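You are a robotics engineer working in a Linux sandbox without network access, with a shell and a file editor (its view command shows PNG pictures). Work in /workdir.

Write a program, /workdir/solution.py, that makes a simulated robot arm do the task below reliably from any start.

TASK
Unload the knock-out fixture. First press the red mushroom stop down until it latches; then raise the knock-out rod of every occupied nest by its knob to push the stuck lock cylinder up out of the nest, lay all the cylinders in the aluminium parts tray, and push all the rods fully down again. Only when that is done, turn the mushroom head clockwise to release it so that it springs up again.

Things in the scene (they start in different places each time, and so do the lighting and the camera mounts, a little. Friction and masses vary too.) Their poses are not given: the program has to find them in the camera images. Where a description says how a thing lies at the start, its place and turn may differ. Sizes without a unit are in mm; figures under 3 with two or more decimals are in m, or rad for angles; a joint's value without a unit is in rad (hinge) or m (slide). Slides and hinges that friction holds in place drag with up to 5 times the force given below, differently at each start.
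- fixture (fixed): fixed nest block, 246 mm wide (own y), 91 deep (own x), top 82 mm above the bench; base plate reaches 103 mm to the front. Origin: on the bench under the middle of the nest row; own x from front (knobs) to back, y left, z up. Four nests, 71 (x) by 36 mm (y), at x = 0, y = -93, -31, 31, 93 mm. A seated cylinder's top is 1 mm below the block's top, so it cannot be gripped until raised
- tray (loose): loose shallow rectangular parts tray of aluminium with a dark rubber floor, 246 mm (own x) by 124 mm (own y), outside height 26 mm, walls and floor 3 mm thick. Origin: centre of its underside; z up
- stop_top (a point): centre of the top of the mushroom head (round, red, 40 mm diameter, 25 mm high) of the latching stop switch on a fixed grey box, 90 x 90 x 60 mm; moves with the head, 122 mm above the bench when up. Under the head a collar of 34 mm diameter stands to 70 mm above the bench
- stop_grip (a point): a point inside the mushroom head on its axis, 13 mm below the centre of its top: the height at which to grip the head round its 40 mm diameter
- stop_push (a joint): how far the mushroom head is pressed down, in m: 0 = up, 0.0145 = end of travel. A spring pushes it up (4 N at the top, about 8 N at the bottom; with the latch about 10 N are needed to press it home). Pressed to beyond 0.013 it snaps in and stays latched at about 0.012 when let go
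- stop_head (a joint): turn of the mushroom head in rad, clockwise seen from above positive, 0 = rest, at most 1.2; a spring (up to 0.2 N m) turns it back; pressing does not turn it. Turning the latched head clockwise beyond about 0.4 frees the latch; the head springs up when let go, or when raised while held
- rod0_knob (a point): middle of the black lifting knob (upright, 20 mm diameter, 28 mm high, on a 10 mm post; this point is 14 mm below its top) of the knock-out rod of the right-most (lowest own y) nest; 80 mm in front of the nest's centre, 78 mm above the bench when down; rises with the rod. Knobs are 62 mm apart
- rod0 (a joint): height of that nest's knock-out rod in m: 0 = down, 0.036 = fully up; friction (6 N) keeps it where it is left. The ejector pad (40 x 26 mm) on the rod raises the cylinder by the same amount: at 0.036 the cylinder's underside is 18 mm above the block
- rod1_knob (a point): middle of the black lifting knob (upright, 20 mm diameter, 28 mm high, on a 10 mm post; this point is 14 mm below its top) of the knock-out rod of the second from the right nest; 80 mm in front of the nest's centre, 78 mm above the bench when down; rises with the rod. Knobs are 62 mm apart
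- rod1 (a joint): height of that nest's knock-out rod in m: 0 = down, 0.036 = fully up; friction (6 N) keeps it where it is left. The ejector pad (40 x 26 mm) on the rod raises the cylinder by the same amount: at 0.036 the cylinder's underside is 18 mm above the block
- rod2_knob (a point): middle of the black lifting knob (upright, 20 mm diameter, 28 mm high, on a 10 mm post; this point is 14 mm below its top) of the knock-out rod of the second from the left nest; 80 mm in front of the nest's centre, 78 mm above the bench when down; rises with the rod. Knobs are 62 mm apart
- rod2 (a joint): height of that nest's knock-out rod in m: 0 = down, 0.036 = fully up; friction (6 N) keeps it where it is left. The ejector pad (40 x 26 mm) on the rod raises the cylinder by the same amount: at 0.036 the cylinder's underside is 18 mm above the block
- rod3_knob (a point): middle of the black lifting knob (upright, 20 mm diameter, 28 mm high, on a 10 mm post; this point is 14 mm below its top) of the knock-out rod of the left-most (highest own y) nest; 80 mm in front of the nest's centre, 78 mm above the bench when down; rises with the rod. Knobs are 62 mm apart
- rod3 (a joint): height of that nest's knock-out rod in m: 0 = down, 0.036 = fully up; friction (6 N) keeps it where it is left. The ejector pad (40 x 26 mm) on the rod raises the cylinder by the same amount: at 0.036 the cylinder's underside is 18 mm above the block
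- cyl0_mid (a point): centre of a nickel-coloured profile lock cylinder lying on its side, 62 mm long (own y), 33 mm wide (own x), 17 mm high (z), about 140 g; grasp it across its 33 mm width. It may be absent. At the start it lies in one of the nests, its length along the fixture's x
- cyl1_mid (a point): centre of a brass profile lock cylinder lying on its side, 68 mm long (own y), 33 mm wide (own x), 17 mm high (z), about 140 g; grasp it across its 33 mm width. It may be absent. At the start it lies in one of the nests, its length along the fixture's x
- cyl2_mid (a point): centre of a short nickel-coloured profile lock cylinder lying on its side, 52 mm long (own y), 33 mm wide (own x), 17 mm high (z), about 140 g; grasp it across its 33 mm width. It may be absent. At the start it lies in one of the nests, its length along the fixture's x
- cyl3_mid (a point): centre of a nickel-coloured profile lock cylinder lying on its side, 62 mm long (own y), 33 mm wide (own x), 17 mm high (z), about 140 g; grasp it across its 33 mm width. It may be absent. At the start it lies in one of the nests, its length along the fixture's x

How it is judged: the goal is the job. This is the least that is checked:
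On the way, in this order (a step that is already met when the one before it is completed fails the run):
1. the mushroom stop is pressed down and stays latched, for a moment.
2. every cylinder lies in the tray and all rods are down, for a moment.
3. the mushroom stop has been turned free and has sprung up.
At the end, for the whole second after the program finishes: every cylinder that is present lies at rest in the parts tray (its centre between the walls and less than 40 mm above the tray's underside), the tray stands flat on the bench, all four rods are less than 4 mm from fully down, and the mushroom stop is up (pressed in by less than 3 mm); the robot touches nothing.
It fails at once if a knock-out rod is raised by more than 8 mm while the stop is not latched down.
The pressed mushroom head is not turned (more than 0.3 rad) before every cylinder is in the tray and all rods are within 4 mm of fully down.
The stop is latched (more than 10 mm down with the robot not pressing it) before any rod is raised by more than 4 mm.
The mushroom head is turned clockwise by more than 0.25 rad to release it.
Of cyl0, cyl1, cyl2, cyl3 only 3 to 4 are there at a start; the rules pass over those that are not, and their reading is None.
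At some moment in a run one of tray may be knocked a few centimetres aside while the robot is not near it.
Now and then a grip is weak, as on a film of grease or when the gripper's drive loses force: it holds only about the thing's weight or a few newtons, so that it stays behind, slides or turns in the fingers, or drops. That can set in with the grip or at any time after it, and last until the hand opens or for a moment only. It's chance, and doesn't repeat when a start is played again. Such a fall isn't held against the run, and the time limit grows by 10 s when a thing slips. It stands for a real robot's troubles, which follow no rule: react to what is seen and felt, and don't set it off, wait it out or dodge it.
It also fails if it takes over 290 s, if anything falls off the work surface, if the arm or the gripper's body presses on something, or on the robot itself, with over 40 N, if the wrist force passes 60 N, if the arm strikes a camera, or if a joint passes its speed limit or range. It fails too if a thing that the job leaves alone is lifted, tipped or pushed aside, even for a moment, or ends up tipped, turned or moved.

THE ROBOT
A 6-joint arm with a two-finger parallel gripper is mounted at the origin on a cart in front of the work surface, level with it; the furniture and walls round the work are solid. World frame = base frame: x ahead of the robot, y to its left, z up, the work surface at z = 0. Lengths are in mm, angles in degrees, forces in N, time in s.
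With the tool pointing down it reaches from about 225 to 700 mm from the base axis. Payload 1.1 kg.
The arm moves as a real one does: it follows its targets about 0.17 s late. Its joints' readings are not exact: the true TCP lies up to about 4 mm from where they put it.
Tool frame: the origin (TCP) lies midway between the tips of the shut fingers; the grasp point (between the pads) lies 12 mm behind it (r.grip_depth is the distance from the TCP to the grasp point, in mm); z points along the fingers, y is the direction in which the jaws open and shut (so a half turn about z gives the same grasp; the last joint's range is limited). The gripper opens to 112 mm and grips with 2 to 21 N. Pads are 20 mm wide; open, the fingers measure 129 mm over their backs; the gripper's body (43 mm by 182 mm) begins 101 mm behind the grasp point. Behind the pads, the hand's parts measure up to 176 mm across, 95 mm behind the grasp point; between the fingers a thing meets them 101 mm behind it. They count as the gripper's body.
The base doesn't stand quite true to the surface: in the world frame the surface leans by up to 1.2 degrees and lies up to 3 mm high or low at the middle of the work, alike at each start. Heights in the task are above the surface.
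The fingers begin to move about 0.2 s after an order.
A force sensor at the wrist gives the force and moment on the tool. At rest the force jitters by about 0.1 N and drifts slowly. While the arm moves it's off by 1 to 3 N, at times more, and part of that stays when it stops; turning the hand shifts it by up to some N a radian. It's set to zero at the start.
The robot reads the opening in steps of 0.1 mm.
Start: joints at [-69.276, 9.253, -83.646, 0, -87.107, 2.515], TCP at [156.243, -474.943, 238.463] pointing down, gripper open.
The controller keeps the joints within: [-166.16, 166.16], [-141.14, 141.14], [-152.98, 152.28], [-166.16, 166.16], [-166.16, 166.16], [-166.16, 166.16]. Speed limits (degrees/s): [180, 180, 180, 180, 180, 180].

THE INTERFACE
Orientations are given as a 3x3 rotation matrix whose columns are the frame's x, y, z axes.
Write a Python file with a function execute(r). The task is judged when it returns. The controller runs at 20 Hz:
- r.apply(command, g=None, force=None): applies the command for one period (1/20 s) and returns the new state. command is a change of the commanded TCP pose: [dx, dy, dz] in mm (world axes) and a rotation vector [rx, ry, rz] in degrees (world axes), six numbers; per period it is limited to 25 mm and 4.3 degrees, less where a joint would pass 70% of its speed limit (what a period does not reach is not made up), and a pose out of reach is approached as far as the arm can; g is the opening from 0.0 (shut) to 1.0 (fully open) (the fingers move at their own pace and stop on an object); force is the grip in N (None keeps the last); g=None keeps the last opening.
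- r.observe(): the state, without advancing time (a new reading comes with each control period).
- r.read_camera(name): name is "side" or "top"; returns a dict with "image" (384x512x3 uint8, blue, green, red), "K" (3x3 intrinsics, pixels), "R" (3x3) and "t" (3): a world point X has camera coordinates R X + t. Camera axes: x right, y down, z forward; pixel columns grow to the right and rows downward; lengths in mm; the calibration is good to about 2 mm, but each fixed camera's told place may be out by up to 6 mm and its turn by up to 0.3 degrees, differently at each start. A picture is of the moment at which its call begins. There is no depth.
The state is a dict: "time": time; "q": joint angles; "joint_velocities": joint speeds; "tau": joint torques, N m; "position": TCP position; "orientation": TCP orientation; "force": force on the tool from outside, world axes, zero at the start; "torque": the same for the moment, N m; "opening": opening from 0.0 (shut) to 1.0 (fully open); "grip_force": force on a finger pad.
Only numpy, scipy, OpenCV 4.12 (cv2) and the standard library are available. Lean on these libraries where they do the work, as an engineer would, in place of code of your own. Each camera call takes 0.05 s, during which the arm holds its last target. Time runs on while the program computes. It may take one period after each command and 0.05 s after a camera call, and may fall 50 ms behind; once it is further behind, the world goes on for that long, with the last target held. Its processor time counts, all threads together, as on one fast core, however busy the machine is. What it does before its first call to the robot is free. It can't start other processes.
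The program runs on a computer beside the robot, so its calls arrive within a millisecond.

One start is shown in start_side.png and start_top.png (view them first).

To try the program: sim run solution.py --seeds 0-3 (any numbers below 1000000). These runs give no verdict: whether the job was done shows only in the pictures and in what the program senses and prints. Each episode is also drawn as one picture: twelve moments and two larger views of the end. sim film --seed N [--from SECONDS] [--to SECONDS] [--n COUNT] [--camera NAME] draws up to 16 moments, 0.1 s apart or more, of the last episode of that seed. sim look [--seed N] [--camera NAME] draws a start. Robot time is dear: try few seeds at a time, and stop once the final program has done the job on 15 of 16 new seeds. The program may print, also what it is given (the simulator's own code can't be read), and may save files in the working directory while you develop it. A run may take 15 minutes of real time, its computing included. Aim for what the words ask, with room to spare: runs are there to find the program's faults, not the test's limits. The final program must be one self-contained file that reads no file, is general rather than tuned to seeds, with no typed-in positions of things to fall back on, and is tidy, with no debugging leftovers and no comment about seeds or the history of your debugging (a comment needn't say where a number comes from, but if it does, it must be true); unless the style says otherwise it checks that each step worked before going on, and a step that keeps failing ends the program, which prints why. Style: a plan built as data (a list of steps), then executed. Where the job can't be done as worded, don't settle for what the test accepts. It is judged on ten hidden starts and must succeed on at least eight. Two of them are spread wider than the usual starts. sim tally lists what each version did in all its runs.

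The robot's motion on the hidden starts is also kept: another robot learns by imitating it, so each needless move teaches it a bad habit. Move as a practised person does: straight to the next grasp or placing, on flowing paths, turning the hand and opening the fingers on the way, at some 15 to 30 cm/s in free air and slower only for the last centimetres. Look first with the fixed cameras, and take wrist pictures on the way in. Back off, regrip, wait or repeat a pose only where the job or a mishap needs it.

View /workdir/start_side.png

View /workdir/start_top.png

```bash
cd /workdir; ls -la; sim --help; nproc; python3 -c "import sys,scipy,numpy;print(sys.version,scipy.__version__,numpy.__version__)"
```

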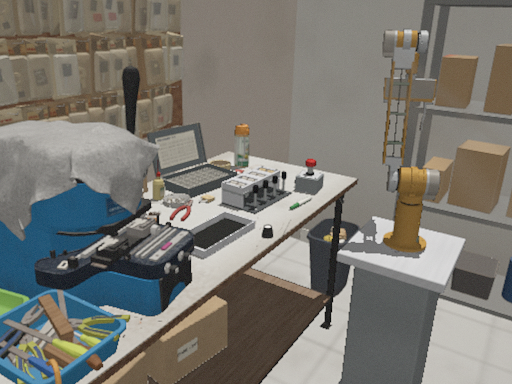

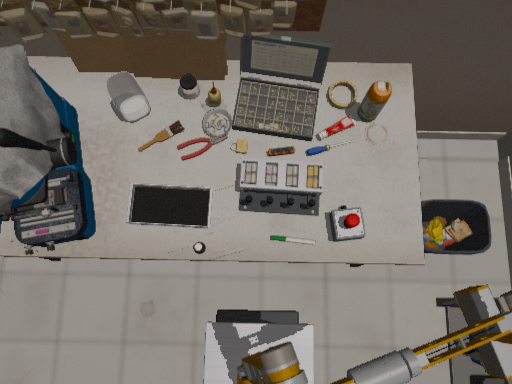

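```text
total 620
drwxr-xr-x  3 agent agent   4096 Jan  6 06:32 .
drwxr-xr-x 23 root  root    4096 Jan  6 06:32 ..
drwxr-xr-x  2 agent agent   4096 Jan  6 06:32 pics
-rw-r--r--  1 agent agent 331552 Jan  1  1970 start_side.png
-rw-r--r--  1 agent agent 288756 Jan  1  1970 start_top.png
usage: sim [-h] {run,look,film,tally} ...

positional arguments:
  {run,look,film,tally}

options:
  -h, --help            show this help message and exit
4
3.13.15 (main, Aug  5 2026, 12:25:43) [GCC 15.3.0] 1.16.1 2.3.5
```

```bash
cd /workdir; sim run --help; sim look --help; sim film --help; sim tally --help; ls pics; for s in 0 1 2 3 4 5; do sim look --seed $s; done
```

```text
usage: sim run [-h] [--seeds SEEDS] [--film] program

positional arguments:
  program

options:
  -h, --help     show this help message and exit
  --seeds SEEDS
  --film
usage: sim look [-h] [--seed SEED] [--camera CAMERA]

options:
  -h, --help       show this help message and exit
  --seed SEED
  --camera CAMERA
usage: sim film [-h] [--seed SEED] [--from START] [--to STOP] [--n N]
                [--camera CAMERA]

options:
  -h, --help       show this help message and exit
  --seed SEED
  --from START
  --to STOP
  --n N
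  --camera CAMERA
usage: sim tally [-h] [program]

positional arguments:
  program

options:
  -h, --help  show this help message and exit
picture: /workdir/pics/look_1.png
picture: /workdir/pics/look_2.png
picture: /workdir/pics/look_3.png
picture: /workdir/pics/look_4.png
picture: /workdir/pics/look_5.png
picture: /workdir/pics/look_6.png
```

View /workdir/pics/look_1.png

View /workdir/pics/look_2.png

```bash
cd /workdir; python3 -c "
import cv2
for i in range(1,7): print(cv2.imread(f'pics/look_{i}.png').shape)"
```

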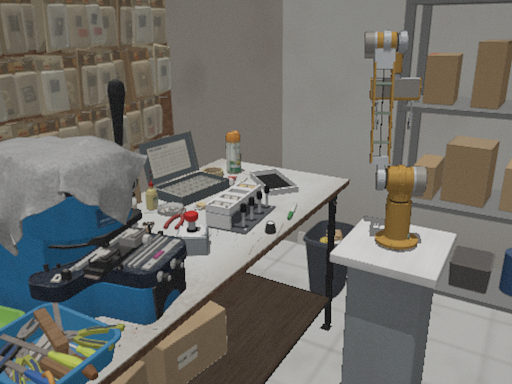

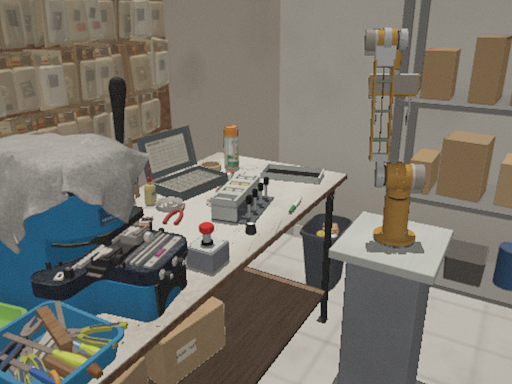

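```text
(384, 512, 3)
(384, 512, 3)
(384, 512, 3)
(384, 512, 3)
(384, 512, 3)
(384, 512, 3)
```

```bash
cd /workdir; mkdir -p data dev; cat > dev/cap.py <<'E'
import numpy as np, pickle, glob
def execute(r):
    d={c:r.read_camera(c) for c in ('top','side')}
    d['top2']=r.read_camera('top')
    d['s']=r.observe()
    n=len(glob.glob('/workdir/data/c*.pkl'))
    pickle.dump(d,open(f'/workdir/data/c{n}.pkl','wb'))
    if n==0: print(d['s'], dir(r), r.grip_depth)
    np.set_printoptions(precision=3,suppress=True)
    for c in ('top','side'): print(n,c,d[c]['K'][0],-d[c]['R'].T@d[c]['t'],d[c]['R'][2])
E
time sim run dev/cap.py --seeds 0-3; ls data pics
```

```text
seed 0: ran (1.45 s)
  peaks (forces smoothed over 0.04 s; joint_speed as a share of its limit): {'wrist_N': 0.27, 'joint_speed': 0.0}
  printed:
    3 top [453.366   0.    253.377] [ 216.525   33.706 1375.429] [ 0.233 -0.005 -0.972]
    3 side [460.632   0.    253.916] [-307.486 1302.964  626.75 ] [ 0.499 -0.802 -0.328]
seed 1: ran (1.45 s)
  peaks (forces smoothed over 0.04 s; joint_speed as a share of its limit): {'wrist_N': 0.27, 'joint_speed': 0.0}
  printed:
    {'time': 0.15, 'q': array([-69.12682103,   9.2517636 , -83.64817863,   0.16866139,
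           -86.9271701 ,   2.41332027]), 'joint_velocities': array([ 0.05334791, -0.07349148, -0.09546236, -0.07755728,  0.04070742,
            0.08805284]), 'tau': array([-1.71273638e-01, -1.20888469e+01,  9.02003415e+00, -4.56501365e-01,
           -3.39468469e-02,  2.15877110e-03]), 'position': array([ 158.69313392, -475.10900449,  238.35579504]), 'orientation': array([[ 0.31648919, -0.94858842,  0.00382175],
           [-0.94859171, -0.31649742, -0.0017723 ],
           [ 0.00289075, -0.00306436, -0.99999113]]), 'force': array([ 0.27934955,  0.19730937, -0.0103235 ]), 'torque': array([ 0.01756232, -0.03023686, -0.00138528]), 'grip_force': 0.0, 'opening': 0.9999283154121863} ['MotionError', '__class__', '__delattr__', '__dict__', '__dir__', '__doc__', '__eq__', '__format__', '__ge__', '__getattribute__', '__getstate__', '__gt__', '__hash__', '__init__', '__init_subclass__', '__le__', '__lt__', '__module__', '__ne__', '__new__', '__reduce__', '__reduce_ex__', '__repr__', '__setattr__', '__sizeof__', '__str__', '__subclasshook__', '__weakref__', 'apply', 'grip_depth', 'observe', 'read_camera'] 11.5
    0 top [453.366   0.    253.377] [ 216.373   23.001 1370.978] [ 0.21  -0.01  -0.978]
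    0 side [460.632   0.    253.916] [-290.28  1308.035  650.215] [ 0.483 -0.805 -0.345]
seed 2: ran (1.45 s)
  peaks (forces smoothed over 0.04 s; joint_speed as a share of its limit): {'wrist_N': 0.27, 'joint_speed': 0.0}
  printed:
    2 top [453.366   0.    253.377] [ 202.183   15.573 1399.648] [ 0.228 -0.001 -0.974]
    2 side [460.632   0.    253.916] [-285.122 1302.966  645.402] [ 0.506 -0.795 -0.336]
seed 3: ran (1.45 s)
  peaks (forces smoothed over 0.04 s; joint_speed as a share of its limit): {'wrist_N': 0.27, 'joint_speed': 0.0}
  printed:
    1 top [453.366   0.    253.377] [ 217.513   15.13  1394.812] [ 0.216 -0.    -0.976]
    1 side [460.632   0.    253.916] [-308.114 1300.497  641.736] [ 0.509 -0.791 -0.339]
4 run
data:
c0.pkl
c1.pkl
c2.pkl
c3.pkl

pics:
look_1.png
look_2.png
look_3.png
look_4.png
look_5.png
look_6.png

real	0m5.915s
user	0m0.027s
sys	0m0.008s
```

```bash
cd /workdir; rm data/*; cat > dev/cap.py <<'E'
import numpy as np, pickle, glob, os
def execute(r):
    d={c:r.read_camera(c) for c in ('top','side')}
    d['top2']=r.read_camera('top')
    d['s']=r.observe()
    n='%06d'%(int(abs(d['top']['t'][0])*1e4)%1000000)
    pickle.dump(d,open(f'/workdir/data/c{n}.pkl','wb'))
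    print('ID',n)
E
sim run dev/cap.py --seeds 0-23 > dev/cap.log; python3 - <<'E'
import re,os
t=open('dev/cap.log').read()
for s,n in re.findall(r'seed (\d+):.*?ID (\d+)',t,re.S): os.rename(f'data/c{n}.pkl',f'data/s{s}.pkl')
import pickle,cv2,numpy as np
ims=[pickle.load(open(f'data/s{s}.pkl','rb'))['top']['image'][60:290,60:460] for s in range(24)]
for k in range(2):
    cv2.imwrite(f'pics/m{k}.png',cv2.resize(np.vstack([np.hstack(ims[k*12+i*3:k*12+i*3+3]) for i in range(4)]),None,fx=1.4,fy=1.4,interpolation=cv2.INTER_CUBIC))
E
ls data pics
```

View /workdir/pics/m0.png

View /workdir/pics/m1.png

```text
data:
s0.pkl
s1.pkl
s10.pkl
s11.pkl
s12.pkl
s13.pkl
s14.pkl
s15.pkl
s16.pkl
s17.pkl
s18.pkl
s19.pkl
s2.pkl
s20.pkl
s21.pkl
s22.pkl
s23.pkl
s3.pkl
s4.pkl
s5.pkl
s6.pkl
s7.pkl
s8.pkl
s9.pkl

pics:
look_1.png
look_2.png
look_3.png
look_4.png
look_5.png
look_6.png
m0.png
m1.png
```

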